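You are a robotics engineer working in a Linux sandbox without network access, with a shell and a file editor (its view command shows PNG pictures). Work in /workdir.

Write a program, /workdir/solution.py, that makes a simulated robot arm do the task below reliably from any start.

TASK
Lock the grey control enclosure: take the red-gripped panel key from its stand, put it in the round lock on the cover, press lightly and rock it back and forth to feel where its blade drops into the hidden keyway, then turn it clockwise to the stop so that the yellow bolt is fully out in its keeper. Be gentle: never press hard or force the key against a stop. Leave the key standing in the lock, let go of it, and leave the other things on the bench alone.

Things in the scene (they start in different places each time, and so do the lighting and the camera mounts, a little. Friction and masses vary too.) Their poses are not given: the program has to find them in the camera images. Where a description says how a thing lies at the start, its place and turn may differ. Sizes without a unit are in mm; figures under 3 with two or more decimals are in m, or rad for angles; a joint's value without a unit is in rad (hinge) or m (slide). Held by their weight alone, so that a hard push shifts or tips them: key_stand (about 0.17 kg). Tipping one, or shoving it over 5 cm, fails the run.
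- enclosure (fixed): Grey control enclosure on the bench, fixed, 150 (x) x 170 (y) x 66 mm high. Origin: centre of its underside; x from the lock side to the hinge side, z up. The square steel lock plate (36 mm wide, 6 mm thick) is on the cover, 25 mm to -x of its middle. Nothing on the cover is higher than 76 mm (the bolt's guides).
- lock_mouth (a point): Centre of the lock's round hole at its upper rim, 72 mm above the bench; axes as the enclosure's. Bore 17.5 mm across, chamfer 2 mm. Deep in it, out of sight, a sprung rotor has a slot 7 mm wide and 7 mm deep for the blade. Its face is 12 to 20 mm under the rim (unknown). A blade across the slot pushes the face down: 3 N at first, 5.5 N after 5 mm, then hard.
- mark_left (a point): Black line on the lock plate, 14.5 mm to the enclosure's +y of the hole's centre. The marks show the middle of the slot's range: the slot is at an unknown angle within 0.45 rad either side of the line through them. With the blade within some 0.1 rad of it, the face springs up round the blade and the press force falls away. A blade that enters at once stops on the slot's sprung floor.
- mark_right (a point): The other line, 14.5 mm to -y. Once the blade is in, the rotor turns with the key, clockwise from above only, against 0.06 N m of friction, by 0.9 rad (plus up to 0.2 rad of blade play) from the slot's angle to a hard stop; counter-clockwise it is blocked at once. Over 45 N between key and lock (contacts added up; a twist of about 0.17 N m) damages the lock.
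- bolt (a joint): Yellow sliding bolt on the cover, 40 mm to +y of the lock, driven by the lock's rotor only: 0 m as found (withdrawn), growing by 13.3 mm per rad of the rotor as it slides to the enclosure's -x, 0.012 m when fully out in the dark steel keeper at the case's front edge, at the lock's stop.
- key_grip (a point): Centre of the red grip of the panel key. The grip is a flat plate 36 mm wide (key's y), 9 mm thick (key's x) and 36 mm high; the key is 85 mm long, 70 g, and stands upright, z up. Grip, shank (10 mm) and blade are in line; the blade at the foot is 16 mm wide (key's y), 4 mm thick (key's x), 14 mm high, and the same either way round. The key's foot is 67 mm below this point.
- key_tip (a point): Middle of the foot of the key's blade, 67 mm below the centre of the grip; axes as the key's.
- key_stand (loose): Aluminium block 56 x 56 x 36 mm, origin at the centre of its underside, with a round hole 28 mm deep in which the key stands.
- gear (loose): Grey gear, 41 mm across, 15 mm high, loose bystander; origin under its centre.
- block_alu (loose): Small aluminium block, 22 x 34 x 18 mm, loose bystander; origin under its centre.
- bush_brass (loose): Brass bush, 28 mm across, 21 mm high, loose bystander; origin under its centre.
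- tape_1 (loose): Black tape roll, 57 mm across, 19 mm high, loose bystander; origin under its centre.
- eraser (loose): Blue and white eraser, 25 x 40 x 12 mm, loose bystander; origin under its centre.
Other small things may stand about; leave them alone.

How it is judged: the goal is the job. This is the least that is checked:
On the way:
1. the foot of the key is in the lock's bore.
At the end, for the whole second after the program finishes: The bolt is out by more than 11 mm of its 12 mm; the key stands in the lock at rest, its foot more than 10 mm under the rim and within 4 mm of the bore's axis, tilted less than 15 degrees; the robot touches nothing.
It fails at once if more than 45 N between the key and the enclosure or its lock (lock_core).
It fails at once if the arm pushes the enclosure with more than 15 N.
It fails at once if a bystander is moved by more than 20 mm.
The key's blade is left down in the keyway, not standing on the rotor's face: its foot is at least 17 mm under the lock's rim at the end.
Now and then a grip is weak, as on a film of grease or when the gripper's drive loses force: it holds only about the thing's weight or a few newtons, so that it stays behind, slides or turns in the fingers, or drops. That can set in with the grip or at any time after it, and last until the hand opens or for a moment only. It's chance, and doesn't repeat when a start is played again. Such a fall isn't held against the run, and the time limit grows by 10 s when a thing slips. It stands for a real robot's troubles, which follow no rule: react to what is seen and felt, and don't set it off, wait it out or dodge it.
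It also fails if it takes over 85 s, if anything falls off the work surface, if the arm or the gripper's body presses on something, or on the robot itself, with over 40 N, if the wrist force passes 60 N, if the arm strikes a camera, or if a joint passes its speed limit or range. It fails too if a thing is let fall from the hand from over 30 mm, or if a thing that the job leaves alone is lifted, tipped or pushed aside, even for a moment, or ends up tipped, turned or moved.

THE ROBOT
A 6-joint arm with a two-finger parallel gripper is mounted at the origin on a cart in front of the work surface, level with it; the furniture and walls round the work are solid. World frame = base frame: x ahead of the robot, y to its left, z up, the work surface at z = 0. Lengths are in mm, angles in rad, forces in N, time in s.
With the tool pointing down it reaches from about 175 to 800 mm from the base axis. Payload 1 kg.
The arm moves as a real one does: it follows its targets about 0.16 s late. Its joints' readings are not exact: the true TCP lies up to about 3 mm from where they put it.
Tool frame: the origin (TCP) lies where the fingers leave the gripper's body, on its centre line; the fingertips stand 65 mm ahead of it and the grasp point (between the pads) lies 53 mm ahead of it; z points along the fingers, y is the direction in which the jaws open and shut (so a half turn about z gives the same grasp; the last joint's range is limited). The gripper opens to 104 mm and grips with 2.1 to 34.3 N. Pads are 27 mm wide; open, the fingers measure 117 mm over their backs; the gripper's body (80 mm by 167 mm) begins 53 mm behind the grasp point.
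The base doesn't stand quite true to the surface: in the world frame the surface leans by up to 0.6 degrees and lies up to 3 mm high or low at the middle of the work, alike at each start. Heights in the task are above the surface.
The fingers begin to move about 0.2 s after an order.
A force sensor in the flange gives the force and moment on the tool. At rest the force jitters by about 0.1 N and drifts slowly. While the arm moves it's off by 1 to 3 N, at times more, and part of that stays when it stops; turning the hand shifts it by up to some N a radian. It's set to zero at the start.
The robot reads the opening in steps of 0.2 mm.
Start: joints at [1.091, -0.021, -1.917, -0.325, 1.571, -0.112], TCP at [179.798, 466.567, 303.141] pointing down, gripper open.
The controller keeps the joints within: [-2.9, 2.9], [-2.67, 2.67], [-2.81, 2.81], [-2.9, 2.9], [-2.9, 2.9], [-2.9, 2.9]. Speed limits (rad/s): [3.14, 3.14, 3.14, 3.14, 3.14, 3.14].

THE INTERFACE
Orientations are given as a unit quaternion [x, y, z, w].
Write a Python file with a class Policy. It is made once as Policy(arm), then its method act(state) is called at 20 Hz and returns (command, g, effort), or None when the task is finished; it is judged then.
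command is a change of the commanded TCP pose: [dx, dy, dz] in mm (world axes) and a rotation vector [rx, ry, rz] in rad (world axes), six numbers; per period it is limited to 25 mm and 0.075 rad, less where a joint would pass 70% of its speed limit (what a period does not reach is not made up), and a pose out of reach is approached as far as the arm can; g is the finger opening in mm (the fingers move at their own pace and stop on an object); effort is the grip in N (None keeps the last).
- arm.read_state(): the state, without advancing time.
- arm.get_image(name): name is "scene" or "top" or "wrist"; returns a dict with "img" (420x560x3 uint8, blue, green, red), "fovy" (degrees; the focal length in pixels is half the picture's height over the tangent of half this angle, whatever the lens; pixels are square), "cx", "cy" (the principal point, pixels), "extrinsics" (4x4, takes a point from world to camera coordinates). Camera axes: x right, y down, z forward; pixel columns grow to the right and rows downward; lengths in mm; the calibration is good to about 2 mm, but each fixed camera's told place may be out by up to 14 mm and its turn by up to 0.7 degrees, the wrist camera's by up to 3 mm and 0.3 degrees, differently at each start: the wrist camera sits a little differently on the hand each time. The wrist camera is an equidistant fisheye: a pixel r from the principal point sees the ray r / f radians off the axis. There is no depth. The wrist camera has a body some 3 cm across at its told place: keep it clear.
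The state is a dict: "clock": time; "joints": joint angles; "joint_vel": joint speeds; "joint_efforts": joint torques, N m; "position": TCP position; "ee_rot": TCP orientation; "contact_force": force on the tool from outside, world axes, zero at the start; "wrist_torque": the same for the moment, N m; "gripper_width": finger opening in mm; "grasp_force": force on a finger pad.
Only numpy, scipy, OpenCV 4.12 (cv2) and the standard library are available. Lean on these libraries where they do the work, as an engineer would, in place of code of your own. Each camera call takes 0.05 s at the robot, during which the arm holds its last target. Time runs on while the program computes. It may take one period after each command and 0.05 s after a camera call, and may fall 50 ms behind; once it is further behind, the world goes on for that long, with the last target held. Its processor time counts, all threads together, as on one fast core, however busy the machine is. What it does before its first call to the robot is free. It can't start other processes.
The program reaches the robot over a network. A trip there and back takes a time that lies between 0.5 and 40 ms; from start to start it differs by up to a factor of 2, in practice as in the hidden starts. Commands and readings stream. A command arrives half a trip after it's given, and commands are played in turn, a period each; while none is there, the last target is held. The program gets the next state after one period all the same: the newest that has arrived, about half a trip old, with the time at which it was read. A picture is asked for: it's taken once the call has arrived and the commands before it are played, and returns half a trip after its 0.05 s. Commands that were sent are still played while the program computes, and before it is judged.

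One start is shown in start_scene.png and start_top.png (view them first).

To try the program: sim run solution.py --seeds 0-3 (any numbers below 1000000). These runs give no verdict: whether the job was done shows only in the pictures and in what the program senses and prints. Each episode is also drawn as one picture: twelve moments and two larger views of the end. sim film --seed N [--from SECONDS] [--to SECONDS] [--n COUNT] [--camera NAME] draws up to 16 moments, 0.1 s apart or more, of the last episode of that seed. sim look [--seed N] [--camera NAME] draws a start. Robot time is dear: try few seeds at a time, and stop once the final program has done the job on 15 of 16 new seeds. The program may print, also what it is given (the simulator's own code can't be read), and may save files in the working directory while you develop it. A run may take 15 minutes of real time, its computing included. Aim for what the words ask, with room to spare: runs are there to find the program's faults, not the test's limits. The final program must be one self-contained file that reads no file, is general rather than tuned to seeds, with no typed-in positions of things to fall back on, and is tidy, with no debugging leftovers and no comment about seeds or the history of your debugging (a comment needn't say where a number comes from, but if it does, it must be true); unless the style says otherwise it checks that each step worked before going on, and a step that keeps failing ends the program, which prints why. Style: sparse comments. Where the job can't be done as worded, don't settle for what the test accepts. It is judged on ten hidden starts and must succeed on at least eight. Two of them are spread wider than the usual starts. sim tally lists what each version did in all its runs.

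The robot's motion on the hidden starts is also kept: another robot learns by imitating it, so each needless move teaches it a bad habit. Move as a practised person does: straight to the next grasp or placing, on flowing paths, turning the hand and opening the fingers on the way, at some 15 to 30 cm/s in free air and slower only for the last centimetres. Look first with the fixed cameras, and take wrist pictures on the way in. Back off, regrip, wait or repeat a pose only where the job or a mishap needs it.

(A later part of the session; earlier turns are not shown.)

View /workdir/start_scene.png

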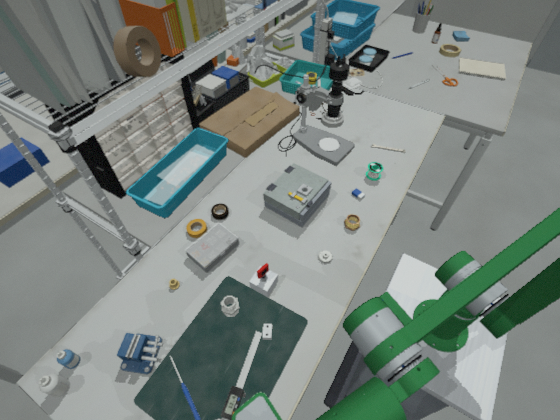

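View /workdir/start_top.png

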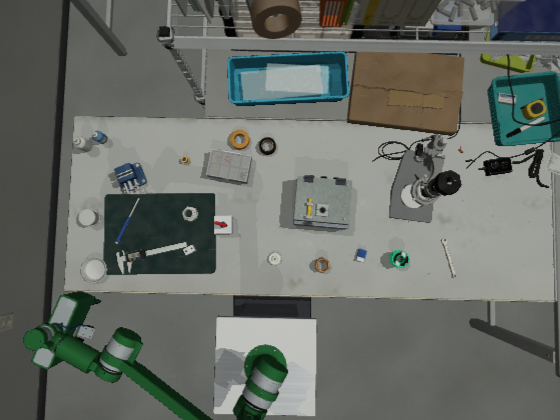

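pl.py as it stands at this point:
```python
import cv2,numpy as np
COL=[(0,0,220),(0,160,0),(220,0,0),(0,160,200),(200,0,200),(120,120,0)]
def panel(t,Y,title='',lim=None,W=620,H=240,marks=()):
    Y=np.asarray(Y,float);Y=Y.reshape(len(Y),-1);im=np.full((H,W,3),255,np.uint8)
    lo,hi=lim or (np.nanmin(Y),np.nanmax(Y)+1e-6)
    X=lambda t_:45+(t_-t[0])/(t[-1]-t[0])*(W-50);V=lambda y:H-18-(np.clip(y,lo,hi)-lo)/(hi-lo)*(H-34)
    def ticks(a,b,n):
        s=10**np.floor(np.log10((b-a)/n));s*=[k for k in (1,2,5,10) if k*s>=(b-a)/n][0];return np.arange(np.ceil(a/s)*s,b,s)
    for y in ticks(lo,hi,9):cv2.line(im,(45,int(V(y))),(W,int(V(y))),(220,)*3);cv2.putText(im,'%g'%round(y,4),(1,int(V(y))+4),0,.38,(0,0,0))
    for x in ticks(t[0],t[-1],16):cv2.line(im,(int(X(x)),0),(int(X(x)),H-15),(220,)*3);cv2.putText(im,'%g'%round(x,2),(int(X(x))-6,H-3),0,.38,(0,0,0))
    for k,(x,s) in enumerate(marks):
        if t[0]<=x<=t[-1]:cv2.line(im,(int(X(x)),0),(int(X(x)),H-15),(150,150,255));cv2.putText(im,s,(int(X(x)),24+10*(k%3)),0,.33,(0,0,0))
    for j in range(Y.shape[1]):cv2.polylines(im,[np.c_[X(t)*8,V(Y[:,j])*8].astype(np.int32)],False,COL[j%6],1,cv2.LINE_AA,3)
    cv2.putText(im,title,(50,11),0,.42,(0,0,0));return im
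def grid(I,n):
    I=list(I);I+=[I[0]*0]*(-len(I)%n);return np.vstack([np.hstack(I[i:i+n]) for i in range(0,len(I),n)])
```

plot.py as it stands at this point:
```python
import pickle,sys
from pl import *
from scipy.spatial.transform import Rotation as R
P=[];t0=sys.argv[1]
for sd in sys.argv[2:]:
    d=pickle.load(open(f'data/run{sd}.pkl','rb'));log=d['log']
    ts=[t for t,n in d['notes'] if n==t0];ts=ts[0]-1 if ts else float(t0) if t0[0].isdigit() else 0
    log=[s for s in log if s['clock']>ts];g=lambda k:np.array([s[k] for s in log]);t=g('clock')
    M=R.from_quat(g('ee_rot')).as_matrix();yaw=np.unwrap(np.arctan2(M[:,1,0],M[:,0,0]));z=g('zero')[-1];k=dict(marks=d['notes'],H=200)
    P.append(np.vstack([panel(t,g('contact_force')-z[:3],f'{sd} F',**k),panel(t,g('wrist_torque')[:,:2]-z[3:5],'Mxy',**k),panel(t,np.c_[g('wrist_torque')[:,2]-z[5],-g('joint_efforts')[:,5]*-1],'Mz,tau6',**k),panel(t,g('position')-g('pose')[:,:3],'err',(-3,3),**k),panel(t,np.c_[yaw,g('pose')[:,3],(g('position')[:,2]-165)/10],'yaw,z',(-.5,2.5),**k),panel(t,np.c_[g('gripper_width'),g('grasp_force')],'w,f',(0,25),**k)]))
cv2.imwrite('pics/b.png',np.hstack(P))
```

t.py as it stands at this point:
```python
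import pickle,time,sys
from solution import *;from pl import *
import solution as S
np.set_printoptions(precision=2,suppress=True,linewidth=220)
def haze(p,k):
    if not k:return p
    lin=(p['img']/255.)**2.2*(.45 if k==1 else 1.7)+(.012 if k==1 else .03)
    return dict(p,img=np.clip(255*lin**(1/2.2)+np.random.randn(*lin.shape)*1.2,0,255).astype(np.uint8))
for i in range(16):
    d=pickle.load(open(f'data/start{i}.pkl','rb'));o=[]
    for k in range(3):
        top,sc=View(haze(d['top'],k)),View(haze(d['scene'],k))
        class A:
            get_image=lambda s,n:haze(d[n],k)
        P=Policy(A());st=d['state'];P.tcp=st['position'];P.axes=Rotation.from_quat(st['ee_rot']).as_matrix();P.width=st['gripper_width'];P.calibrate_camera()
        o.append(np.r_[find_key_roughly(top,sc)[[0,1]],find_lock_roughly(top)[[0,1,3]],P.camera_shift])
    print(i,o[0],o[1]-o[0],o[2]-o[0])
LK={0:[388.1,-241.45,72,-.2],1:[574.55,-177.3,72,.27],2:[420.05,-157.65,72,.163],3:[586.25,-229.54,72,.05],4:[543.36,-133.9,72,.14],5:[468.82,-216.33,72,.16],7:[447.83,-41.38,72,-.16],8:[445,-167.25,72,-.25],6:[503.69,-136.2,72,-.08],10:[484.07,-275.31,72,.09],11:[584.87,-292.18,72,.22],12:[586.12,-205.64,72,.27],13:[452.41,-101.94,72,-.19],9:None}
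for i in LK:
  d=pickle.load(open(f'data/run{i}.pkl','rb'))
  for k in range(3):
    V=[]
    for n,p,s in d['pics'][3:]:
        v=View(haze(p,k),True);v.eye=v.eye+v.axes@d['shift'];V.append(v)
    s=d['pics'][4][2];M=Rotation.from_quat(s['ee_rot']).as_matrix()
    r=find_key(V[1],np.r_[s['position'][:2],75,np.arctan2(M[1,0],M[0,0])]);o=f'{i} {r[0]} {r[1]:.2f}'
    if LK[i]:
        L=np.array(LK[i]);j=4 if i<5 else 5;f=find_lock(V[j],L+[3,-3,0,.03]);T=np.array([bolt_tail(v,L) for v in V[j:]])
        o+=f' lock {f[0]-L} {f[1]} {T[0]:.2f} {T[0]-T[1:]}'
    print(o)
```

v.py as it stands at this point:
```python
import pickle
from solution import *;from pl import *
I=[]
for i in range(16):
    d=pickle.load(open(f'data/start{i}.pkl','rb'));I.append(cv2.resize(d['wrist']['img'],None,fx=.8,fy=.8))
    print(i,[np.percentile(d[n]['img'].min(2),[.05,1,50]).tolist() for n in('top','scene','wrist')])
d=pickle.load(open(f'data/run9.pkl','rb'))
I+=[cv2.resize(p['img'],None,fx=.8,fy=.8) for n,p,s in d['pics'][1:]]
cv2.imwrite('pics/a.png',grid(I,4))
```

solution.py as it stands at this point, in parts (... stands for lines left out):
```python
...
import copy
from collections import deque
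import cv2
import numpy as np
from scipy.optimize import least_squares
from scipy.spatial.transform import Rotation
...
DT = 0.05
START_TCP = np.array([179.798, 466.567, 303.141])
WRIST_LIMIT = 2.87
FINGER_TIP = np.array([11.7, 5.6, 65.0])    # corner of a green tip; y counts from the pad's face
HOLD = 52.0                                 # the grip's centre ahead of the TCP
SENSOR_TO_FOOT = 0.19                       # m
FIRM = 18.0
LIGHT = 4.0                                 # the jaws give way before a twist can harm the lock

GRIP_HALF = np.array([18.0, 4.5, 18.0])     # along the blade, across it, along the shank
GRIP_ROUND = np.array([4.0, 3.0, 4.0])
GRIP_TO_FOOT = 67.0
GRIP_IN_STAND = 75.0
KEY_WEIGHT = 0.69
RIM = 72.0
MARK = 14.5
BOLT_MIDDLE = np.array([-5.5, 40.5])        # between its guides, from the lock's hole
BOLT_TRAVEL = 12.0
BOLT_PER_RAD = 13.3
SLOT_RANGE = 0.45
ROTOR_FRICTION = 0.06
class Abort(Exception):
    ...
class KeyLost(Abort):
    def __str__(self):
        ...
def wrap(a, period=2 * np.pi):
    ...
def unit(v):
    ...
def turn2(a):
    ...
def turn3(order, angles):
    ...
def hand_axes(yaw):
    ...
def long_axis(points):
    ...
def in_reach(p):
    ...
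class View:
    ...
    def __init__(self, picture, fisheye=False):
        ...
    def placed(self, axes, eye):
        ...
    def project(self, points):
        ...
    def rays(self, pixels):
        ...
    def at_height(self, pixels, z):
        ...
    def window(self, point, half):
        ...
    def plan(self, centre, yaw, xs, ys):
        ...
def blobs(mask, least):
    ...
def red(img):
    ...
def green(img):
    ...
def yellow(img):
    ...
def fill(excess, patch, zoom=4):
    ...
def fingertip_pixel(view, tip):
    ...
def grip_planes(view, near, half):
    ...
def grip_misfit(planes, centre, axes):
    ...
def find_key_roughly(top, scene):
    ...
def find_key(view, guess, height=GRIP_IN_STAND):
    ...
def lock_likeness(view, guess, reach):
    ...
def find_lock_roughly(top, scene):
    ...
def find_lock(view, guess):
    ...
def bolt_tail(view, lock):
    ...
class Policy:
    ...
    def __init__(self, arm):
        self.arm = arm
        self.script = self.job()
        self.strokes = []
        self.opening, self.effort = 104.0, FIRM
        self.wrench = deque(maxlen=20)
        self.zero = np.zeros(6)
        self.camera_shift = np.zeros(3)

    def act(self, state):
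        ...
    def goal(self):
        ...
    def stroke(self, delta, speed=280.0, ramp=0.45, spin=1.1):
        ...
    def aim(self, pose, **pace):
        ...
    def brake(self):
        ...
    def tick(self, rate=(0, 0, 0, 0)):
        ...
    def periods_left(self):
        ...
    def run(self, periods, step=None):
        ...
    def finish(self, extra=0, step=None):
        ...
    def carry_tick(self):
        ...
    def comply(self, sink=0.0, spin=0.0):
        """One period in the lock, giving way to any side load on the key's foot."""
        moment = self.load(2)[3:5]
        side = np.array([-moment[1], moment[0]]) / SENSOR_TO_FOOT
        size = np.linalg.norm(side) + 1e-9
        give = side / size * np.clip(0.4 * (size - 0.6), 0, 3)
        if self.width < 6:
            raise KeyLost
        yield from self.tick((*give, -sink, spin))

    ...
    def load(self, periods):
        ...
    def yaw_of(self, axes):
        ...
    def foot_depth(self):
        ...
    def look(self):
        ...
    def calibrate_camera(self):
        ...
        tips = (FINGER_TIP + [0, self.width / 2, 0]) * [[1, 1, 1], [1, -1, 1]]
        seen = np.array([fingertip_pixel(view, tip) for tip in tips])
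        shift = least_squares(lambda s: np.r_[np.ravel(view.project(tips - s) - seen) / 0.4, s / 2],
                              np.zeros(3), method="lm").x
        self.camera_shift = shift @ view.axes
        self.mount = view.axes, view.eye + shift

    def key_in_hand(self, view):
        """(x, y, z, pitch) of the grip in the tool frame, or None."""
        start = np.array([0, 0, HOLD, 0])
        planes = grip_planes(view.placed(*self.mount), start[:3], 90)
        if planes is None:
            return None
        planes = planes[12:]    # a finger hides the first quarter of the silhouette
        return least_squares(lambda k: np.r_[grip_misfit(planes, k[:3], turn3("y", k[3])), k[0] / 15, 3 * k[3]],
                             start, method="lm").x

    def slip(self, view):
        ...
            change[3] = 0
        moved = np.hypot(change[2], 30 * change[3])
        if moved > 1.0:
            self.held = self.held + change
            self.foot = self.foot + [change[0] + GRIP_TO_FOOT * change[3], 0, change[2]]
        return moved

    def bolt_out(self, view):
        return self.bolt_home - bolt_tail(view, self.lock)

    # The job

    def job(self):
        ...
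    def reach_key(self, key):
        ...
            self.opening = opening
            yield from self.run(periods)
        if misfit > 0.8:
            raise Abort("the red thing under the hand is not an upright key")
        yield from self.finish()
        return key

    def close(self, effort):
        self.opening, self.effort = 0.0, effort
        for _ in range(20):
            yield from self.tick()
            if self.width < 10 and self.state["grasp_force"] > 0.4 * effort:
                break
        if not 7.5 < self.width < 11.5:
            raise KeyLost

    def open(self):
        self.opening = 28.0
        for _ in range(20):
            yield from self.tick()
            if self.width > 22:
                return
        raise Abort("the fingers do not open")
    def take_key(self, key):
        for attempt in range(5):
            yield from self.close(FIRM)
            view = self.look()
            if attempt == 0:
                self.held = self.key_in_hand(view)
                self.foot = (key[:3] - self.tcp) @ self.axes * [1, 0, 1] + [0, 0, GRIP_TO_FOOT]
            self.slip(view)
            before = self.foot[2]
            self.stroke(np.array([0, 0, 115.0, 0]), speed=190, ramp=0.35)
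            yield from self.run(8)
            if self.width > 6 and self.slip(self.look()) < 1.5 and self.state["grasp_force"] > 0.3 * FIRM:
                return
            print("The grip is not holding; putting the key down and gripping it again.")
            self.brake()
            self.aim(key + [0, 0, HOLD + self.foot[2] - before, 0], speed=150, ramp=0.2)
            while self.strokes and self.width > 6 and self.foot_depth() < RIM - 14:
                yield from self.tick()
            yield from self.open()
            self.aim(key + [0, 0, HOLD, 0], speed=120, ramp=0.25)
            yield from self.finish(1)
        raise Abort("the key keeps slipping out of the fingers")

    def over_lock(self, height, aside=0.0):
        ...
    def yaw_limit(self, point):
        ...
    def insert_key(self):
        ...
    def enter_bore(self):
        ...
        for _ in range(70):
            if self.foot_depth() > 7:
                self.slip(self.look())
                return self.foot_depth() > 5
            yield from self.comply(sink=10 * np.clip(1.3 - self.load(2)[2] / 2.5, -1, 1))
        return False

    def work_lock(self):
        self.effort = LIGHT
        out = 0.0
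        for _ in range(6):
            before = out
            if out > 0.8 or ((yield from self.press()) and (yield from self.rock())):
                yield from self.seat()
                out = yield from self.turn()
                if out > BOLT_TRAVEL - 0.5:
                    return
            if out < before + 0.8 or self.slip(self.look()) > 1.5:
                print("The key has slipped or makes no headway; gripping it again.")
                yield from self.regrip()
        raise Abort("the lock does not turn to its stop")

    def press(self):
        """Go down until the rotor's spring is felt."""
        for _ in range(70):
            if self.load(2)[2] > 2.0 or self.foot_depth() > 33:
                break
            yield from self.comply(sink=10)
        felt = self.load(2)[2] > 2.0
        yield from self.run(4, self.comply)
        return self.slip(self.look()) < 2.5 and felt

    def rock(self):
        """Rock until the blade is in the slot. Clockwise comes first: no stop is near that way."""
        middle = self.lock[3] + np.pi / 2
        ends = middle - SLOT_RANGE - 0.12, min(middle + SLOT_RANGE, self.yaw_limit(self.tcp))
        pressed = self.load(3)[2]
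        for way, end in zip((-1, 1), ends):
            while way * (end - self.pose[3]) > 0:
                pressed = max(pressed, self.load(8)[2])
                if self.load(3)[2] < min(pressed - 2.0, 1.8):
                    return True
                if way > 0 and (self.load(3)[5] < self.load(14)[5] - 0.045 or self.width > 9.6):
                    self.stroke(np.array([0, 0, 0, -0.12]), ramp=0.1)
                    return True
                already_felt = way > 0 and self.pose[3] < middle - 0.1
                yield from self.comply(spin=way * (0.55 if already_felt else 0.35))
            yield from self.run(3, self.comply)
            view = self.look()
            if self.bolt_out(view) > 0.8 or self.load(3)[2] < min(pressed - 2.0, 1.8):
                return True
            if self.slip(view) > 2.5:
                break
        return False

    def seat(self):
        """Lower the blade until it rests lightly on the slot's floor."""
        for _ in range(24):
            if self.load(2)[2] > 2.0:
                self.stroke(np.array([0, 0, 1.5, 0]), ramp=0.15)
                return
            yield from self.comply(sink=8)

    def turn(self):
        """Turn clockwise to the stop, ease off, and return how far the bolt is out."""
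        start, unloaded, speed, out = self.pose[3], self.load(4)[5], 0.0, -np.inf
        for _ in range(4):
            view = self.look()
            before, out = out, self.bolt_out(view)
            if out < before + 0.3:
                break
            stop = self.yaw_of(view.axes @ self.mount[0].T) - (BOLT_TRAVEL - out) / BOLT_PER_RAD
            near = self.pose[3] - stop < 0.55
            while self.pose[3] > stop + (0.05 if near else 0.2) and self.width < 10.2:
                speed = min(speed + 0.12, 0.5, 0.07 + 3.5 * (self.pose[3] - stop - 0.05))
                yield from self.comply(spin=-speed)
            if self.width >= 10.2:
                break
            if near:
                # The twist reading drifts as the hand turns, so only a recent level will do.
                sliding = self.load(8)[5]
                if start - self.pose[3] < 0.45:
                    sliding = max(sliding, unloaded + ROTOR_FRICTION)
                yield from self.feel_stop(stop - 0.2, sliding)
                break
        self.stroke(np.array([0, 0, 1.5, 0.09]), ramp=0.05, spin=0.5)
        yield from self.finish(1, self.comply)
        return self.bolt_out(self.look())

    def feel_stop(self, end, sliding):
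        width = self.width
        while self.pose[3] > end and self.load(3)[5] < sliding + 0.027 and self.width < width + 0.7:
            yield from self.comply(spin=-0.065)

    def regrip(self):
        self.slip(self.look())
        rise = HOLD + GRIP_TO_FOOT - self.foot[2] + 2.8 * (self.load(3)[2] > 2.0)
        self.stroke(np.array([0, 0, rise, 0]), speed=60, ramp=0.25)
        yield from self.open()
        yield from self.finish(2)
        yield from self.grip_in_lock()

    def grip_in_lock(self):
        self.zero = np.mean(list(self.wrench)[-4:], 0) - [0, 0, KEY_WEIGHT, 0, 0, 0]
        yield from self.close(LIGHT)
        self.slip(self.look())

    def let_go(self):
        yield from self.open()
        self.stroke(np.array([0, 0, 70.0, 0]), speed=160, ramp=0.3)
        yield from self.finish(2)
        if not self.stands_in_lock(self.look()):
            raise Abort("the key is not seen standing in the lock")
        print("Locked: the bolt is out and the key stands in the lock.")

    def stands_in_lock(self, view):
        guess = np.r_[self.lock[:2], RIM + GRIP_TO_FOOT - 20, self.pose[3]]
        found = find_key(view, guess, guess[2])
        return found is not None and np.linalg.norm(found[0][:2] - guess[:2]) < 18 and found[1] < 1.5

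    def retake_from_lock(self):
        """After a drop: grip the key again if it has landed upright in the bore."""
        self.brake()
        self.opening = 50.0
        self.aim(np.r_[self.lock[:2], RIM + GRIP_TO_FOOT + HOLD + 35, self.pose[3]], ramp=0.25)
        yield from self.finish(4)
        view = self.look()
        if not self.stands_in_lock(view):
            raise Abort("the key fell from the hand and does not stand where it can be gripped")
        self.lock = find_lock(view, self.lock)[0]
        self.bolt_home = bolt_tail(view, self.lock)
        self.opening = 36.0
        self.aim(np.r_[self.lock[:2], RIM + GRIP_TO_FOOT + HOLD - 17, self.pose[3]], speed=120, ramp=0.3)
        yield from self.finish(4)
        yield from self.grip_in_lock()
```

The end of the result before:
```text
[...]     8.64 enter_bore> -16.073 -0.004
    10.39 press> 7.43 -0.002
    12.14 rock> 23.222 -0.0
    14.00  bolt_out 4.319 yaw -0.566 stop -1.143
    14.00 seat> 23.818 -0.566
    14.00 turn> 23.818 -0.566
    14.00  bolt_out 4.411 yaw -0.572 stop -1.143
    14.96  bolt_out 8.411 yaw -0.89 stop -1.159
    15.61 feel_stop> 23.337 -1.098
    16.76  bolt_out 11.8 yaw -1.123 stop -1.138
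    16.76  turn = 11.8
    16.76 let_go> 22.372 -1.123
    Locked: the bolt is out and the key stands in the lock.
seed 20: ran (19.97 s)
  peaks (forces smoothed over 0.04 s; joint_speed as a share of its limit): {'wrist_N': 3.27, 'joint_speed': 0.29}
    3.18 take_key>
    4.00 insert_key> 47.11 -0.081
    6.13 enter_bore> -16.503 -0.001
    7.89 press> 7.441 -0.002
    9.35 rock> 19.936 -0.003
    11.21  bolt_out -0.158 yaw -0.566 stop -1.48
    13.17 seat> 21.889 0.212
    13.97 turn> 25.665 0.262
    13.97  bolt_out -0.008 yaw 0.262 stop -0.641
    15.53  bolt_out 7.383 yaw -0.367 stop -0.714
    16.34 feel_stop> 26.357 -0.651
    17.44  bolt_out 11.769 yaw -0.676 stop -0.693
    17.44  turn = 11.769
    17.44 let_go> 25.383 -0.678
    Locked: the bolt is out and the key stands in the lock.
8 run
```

```bash
cd /workdir; cat > v.py <<'E'
import pickle
from solution import *;from pl import *
I=[]
for i,sel in ((9,[5,6,8,10,11,13,14,16,17]),(15,[5,6,7,8,9,10]),(16,[5,9,10]),(19,[5,6,7,8,9,10])):
    d=pickle.load(open(f'data/run{i}.pkl','rb'))
    for j in sel:
        n,p,s=d['pics'][j];v=View(p,True);im=v.img[228:358,190:250];e,m=red(im);pts=fill(e,blobs(m,100)[0])
        b=cv2.resize(cv2.convertScaleAbs(im,alpha=2.2),None,fx=3.9,fy=3.9,interpolation=cv2.INTER_CUBIC)
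        cv2.polylines(b,[((cv2.convexHull(pts.astype(np.float32))+.5)*3.9).astype(np.int32)],True,(255,255,0));cv2.putText(b,f"{i} {s['clock']:.1f} f{s['grasp_force']:.1f}",(2,12),0,.5,(0,255,255));I.append(b)
cv2.imwrite('pics/a.png',grid(I,8))
E
python3 v.py; python3 plot.py 3 9 17 19
```

View /workdir/pics/a.png

View /workdir/pics/b.png

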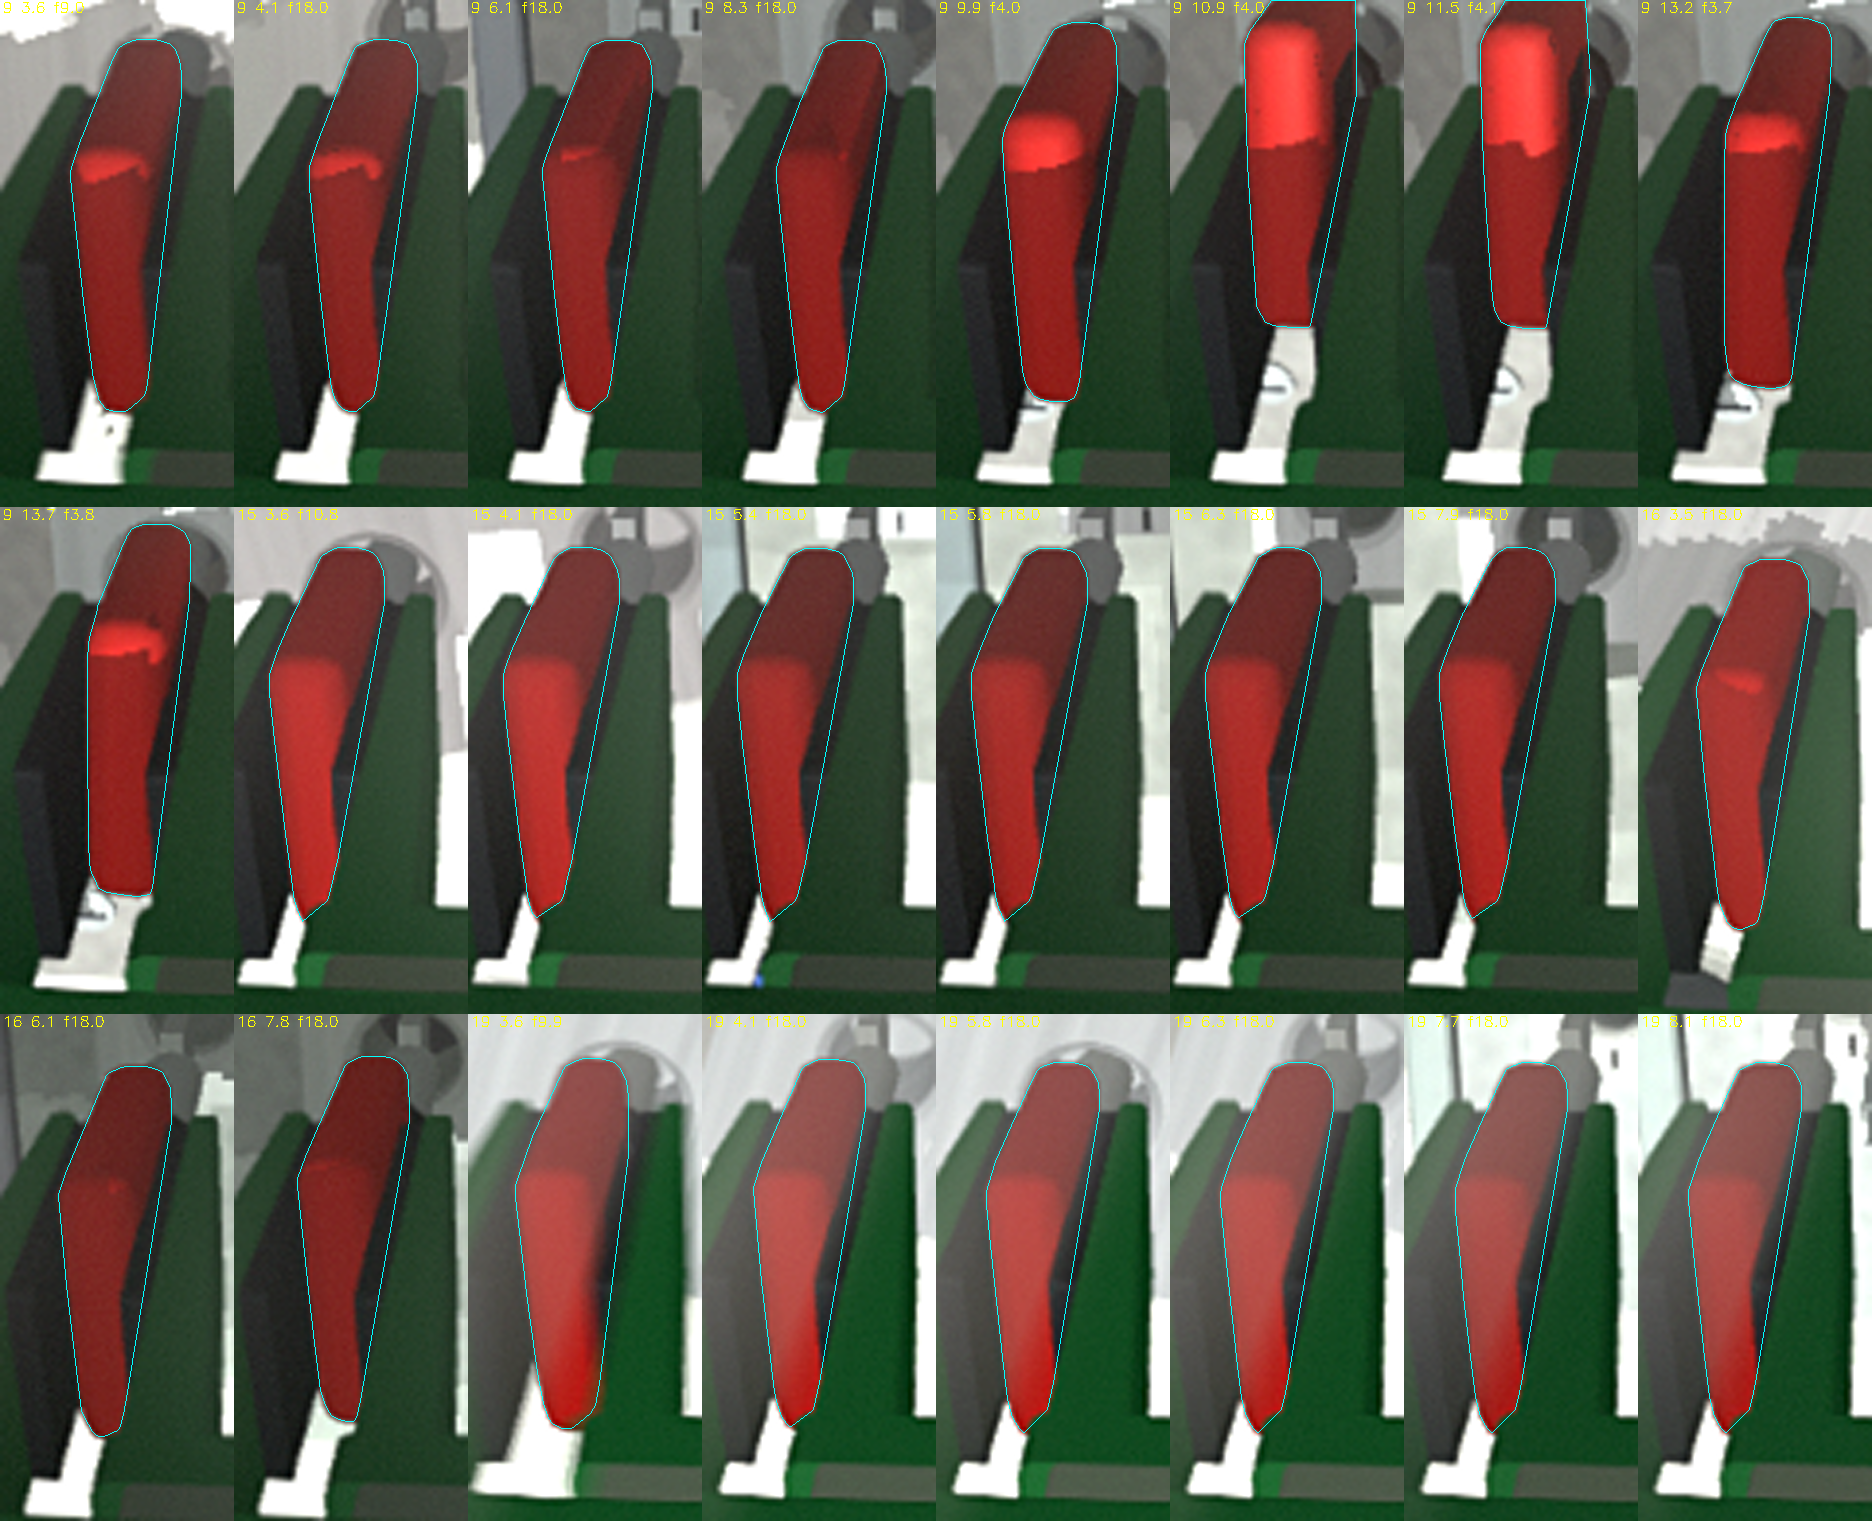

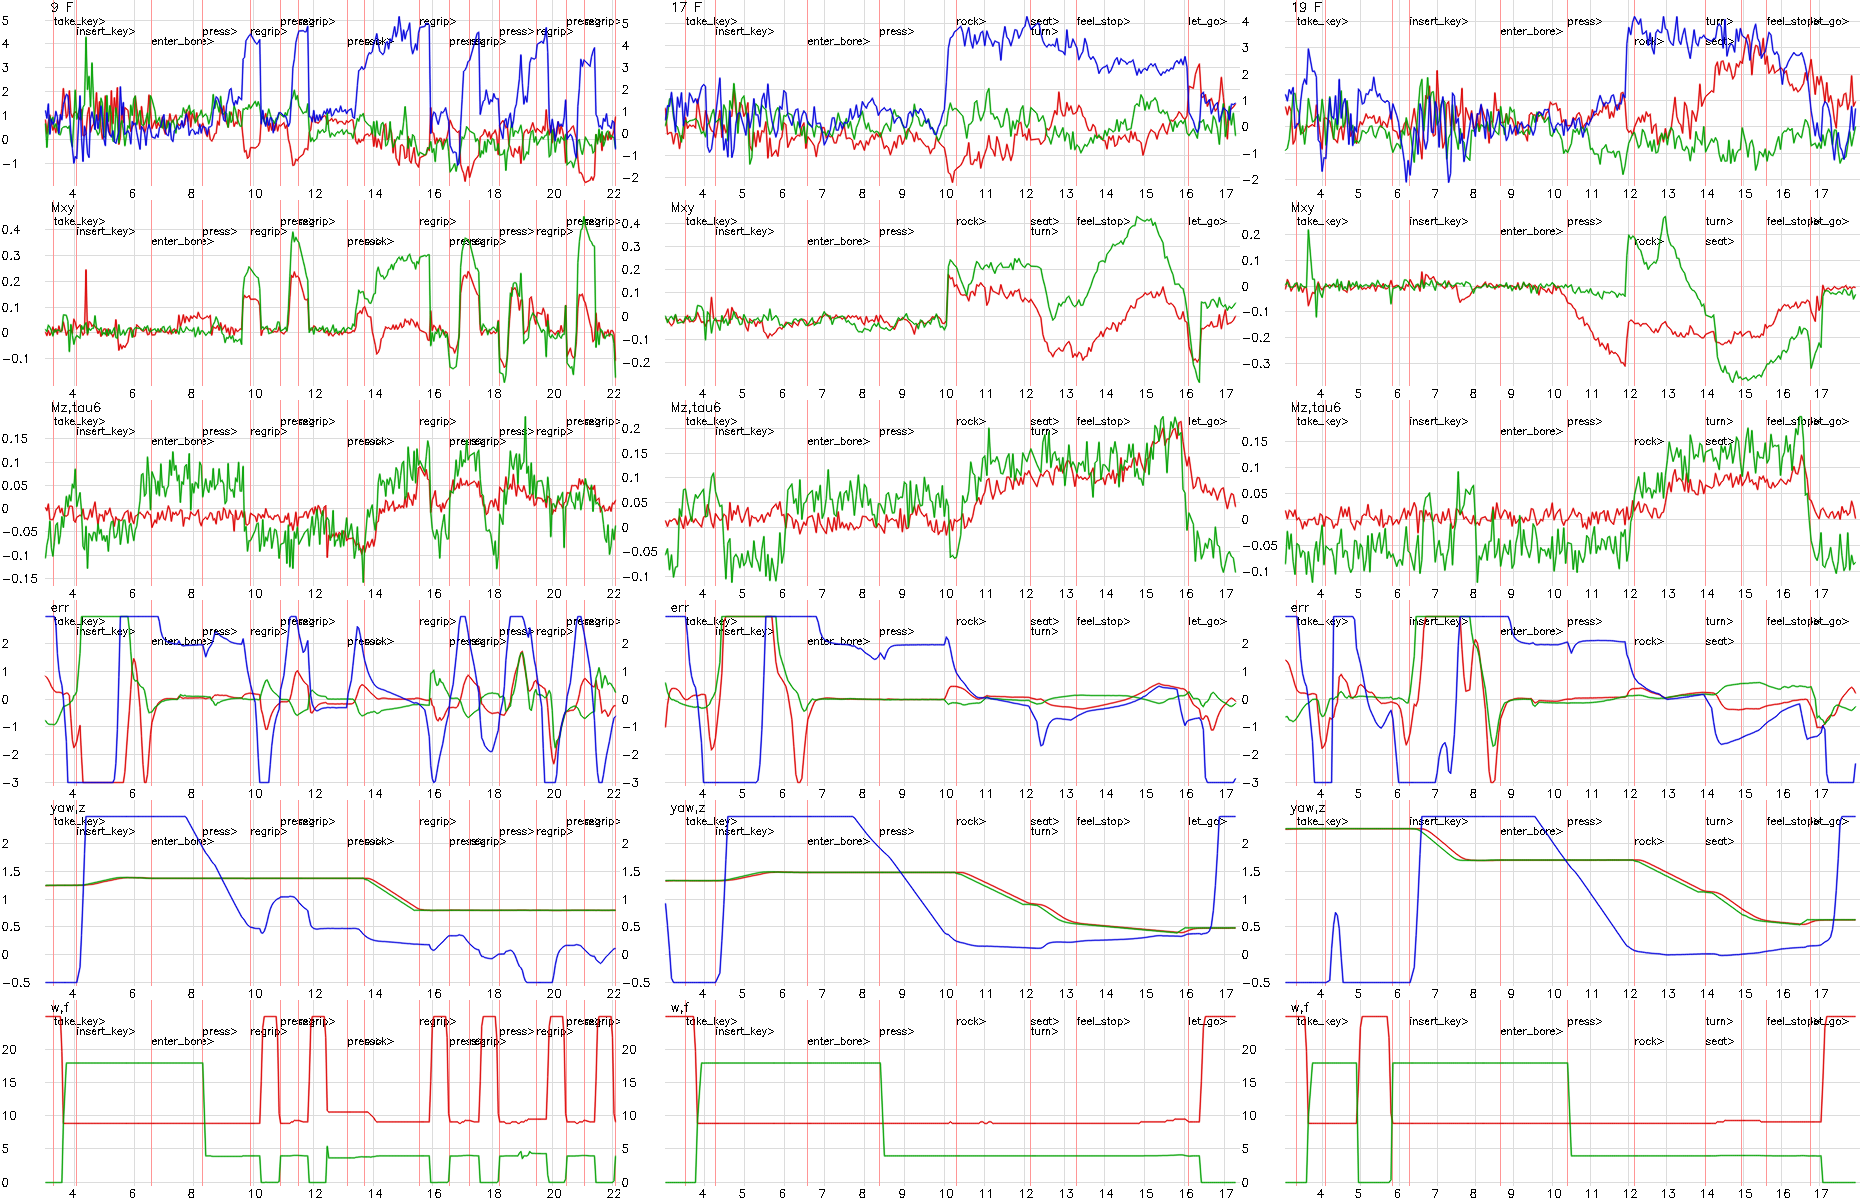

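```bash
cd /workdir; python3 - <<'E'
s=open('solution.py').read()
def rep(a,b):
    global s
    assert s.count(a)==1,a
    s=s.replace(a,b)
def cut(a,b,new):
    global s
    i=s.index(a);j=s.index(b,i) if b else len(s);s=s[:i]+new+s[j:]
rep("LIGHT = 4.0 ","LIGHT = 3.5 ")
cut("    def key_in_hand","    def bolt_out",'''    def held_planes(self, view):
        """The part of the held grip's silhouette that no finger hides, in the tool frame."""
        planes = grip_planes(view.placed(*self.mount), np.array([0, 0, HOLD]), 90)
        if planes is None:
            raise KeyLost
        return planes[21:43]

    def slip(self, view):
        """How far the key has slid since it was first gripped; self.foot follows it."""
        planes, centre = self.held_planes(view), self.first_foot - [0, 0, GRIP_TO_FOOT]
        before = grip_misfit(self.first_planes, centre, np.eye(3))

        def misfit(k):
            now = grip_misfit(planes, centre + [k[0], 0, k[1]], turn3("y", k[2]))
            return np.r_[(now - before) / 0.25, k[0] / 0.5, k[2] / 0.02]

        x, z, pitch = least_squares(misfit, np.zeros(3), method="lm").x
        self.foot = self.first_foot + [x + GRIP_TO_FOOT * pitch, 0, z]
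        return z

''')
rep('''        yield from self.tick((*give, -sink, spin))''','''        self.spin += np.clip(spin - self.spin, -0.15, 0.15)
        yield from self.tick((*give, -sink, self.spin))''')
rep("        self.strokes = []\n        self.opening","        self.strokes = []\n        self.spin = 0.0\n        self.opening")
cut("    def close(","    def open(",'''    def close(self, effort):
        self.opening, self.effort = 0.0, effort
        for _ in range(20):
            before = self.width
            yield from self.tick()
            if before < 13 and abs(self.width - before) < 0.3:
                break
        if not 7.5 < self.width < 13:
            raise KeyLost

''')
rep('''                self.held = self.key_in_hand(view)
                self.foot = (key[:3] - self.tcp) @ self.axes * [1, 0, 1] + [0, 0, GRIP_TO_FOOT]
            self.slip(view)
            before = self.foot[2]
''','''                self.first_planes = self.held_planes(view)
                self.first_foot = (key[:3] - self.tcp) @ self.axes * [1, 0, 1] + [0, 0, GRIP_TO_FOOT]
            before = self.slip(view)
''')
rep('''            if self.width > 6 and self.slip(self.look()) < 1.5 and self.state["grasp_force"] > 0.3 * FIRM:
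''','''            slid = self.slip(self.look()) - before if self.width > 6 else 0.0
            if self.width > 6 and slid < 1.5 and self.state["grasp_force"] > 0.3 * FIRM:
''')
rep("HOLD + self.foot[2] - before, 0]","HOLD + slid, 0]")
cut("    def work_lock","    def let_go",'''    def work_lock(self):
        out = 0.0
        for attempt in range(6):
            before = out
            if out > 0.8 or ((yield from self.press()) and (yield from self.rock(attempt))):
                yield from self.seat()
                out = yield from self.turn(slack=out > 0.8)
                if out > BOLT_TRAVEL - 0.5:
                    return
            if out < before + 0.8 or self.state["grasp_force"] < 0.7 * self.effort:
                print("The key makes no headway; gripping it again.")
                yield from self.regrip(23 if out > 0.8 else 17)
        raise Abort("the lock does not turn to its stop")

    def press(self):
        """Go down until the rotor's spring is felt."""
        while self.load(2)[2] < 2.0:
            if self.foot_depth() > 33:
                return False
            yield from self.comply(sink=10)
        yield from self.run(4, self.comply)
        return True

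    def rock(self, attempt):
        """Rock until the blade is in the slot. Clockwise comes first: no stop is near that way."""
        middle = self.lock[3] + np.pi / 2
        pressed = self.load(3)[2]

        def dropped():
            nonlocal pressed
            pressed = max(pressed, self.load(8)[2])
            return self.load(3)[2] < 0.45 * pressed

        while self.pose[3] > middle - SLOT_RANGE - 0.1:
            if dropped():
                return True
            yield from self.comply(spin=-0.4)
        # A blade that entered at once gives no drop, but by now it has moved the bolt.
        for periods in (0, 4):
            yield from self.run(periods, self.comply)
            if dropped() or self.bolt_out(self.look()) > 0.8:
                return True
        self.effort = LIGHT * (1.2 + 0.4 * attempt)
        while self.pose[3] < min(middle + SLOT_RANGE, self.yaw_limit(self.tcp)):
            if dropped():
                return True
            if self.load(3)[5] < self.load(14)[5] - 0.045 or self.width > 9.6:
                self.ease_off(-0.15)
                return True
            yield from self.comply(spin=0.55 if self.pose[3] < middle - 0.15 else 0.35)
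        yield from self.run(5, self.comply)
        return dropped()

    def seat(self):
        """Lower the blade until it rests lightly on the slot's floor."""
        for _ in range(22):
            if self.load(2)[2] > 2.0:
                self.stroke(np.array([0, 0, 1.5, 0]), ramp=0.15)
                return
            yield from self.comply(sink=8, spin=np.clip(self.spin, -0.25, 0))

    def ease_off(self, angle, rise=0.0):
        self.spin = 0.0
        self.stroke(np.array([0, 0, rise, angle]), ramp=DT, spin=0.6)

    def turn(self, slack):
        """Turn clockwise to the stop, ease off, and return how far the bolt is out."""
        self.effort = LIGHT
        unloaded, out = self.load(4)[5], -np.inf
        for look in range(4):
            view = self.look()
            before, out = out, self.bolt_out(view)
            if out < before + 0.3:
                break
            stop = self.yaw_of(view.axes @ self.mount[0].T) - (BOLT_TRAVEL - out) / BOLT_PER_RAD
            near = self.pose[3] - stop < 0.55
            while self.pose[3] > stop + (0.05 if near else 0.2) and self.width < 10.4:
                yield from self.comply(spin=-min(0.5, 0.07 + 3.5 * (self.pose[3] - stop - 0.05)))
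            if self.width >= 10.4:
                break
            if near:
                # The twist reading drifts as the hand turns, so only a recent level will do.
                sliding = self.load(8)[5]
                if slack and look == 0:
                    sliding = max(sliding, unloaded + ROTOR_FRICTION)
                yield from self.feel_stop(stop - 0.2, sliding)
                break
        self.ease_off(0.09, rise=1.5)
        yield from self.finish(1, self.comply)
        return self.bolt_out(self.look())

    def feel_stop(self, end, sliding):
        width = self.width
        while self.pose[3] > end and self.load(3)[5] < sliding + 0.027 and self.width < width + 0.5:
            yield from self.comply(spin=-0.065)

    def regrip(self, depth):
        self.stroke(np.array([0, 0, 2.5 * (self.load(3)[2] > 2.0), 0]), ramp=0.1)
        yield from self.open()
        yield from self.grip_in_lock(depth)

    def grip_in_lock(self, depth):
        """Grip the key where it stands in the bore, its foot at about this depth."""
        self.spin, self.foot = 0.0, np.array([0, 0, HOLD + GRIP_TO_FOOT])
        self.aim(np.r_[self.lock[:2], RIM - depth + self.foot[2], self.goal()[3]], speed=120, ramp=0.25)
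        yield from self.finish(3)
        self.zero = np.mean(list(self.wrench)[-3:], 0) - [0, 0, KEY_WEIGHT, 0, 0, 0]
        yield from self.close(LIGHT)
        if self.width < 9.6:
            self.effort = FIRM

''')
cut("        self.aim(np.r_[self.lock[:2], RIM + GRIP_TO_FOOT + HOLD - 17",None,"        yield from self.grip_in_lock(17)\n")
open('solution.py','w').write(s)
E
cat > t3.py <<'E'
import pickle,glob
from solution import *
np.set_printoptions(precision=1,suppress=True,linewidth=220)
for i in list(range(5,21)):
    d=pickle.load(open(f'data/run{i}.pkl','rb'));te=[t for t,n in d['notes'] if n=='press>'][0]
    it=iter(d['pics'][2:])
    class A:
        get_image=lambda s,n:next(it)[1]
    P=Policy(A());st=d['pics'][2][2];P.tcp=st['position'];P.axes=Rotation.from_quat(st['ee_rot']).as_matrix();P.width=st['gripper_width'];P.calibrate_camera()
    V=[View(p,True) for n,p,s in d['pics'][5:] if s['clock']<=te];P.first_planes=P.held_planes(V[0]);P.first_foot=np.array([0,0,119.]);o=''
    for v in V[1:]:P.slip(v);o+=str((P.foot-P.first_foot)[[0,2]])
    print(i,o)
E
python3 t3.py
```

```text
5 [-0.2  0. ][-0.3  0.1][-0.2  0.2][ 0.3 -0.1]
6 [-0.3  0.1][-0.   5.4][-0.1  5.5][-0.1  5.5][0.1 5.4]
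7 [-0.2  0. ][-0.5  0.1][-0.3  0.1][ 0.1 -0.1]
8 [-0.2  0.2][-0.   0.2][-0.  0.][0.2 0.1]
9 [-1.   1.5][-1.   1.4][-1.2  1.5][-1.2  1.5][-1.3  1.4]
10 [-0.3  0.1][-0.7  0.2][-0.5  0.2][-0.8  0.3][-0.1  0.1]
11 [-2.7  4.5][-3.1  4.9][-3.1  5. ][-2.8  4.6][-2.9  4.6]
12 [-0.  0.][-0.1  0.1][-0.3  0.2][-0.7  0.2][0.1 0.1]
13 [ 0.1 -0.1][-0.2  0. ][-0.2  0.1][-0.4  0.1][ 0.1 -0.1]
14 [-0.4  0.1][-0.4  0.3][-0.4  0.3][-0.7  0.4][-0.7  0.3]
15 [-0.1  0.1][-0.5  0.1][-0.6  0.1][-0.7  0.2][-0.7  0.2]
16 [ 0.1 -0.1][-0.5  0.2][-0.4  0.2][-0.3  0.1][-0.5  3.6]
17 [-0.4  0.1][-0.1  0.1][-0.1 -0. ][-0.2  0.1][-0.1  0. ]
18 [-0.  -0.1][0.1 0.1][0.  0.1][-0.1  0.1][0.1 0. ]
19 [-1.2  1.3][-1.6  0.6][-1.6  0.7][-1.7  0.7][-1.7  0.7][-1.7  0.7][-1.6  0.6]
20 [-0.1  0.1][ 0.2 -0.1][ 0.1 -0. ][-0.2  0. ][-0.1 -0. ]
```

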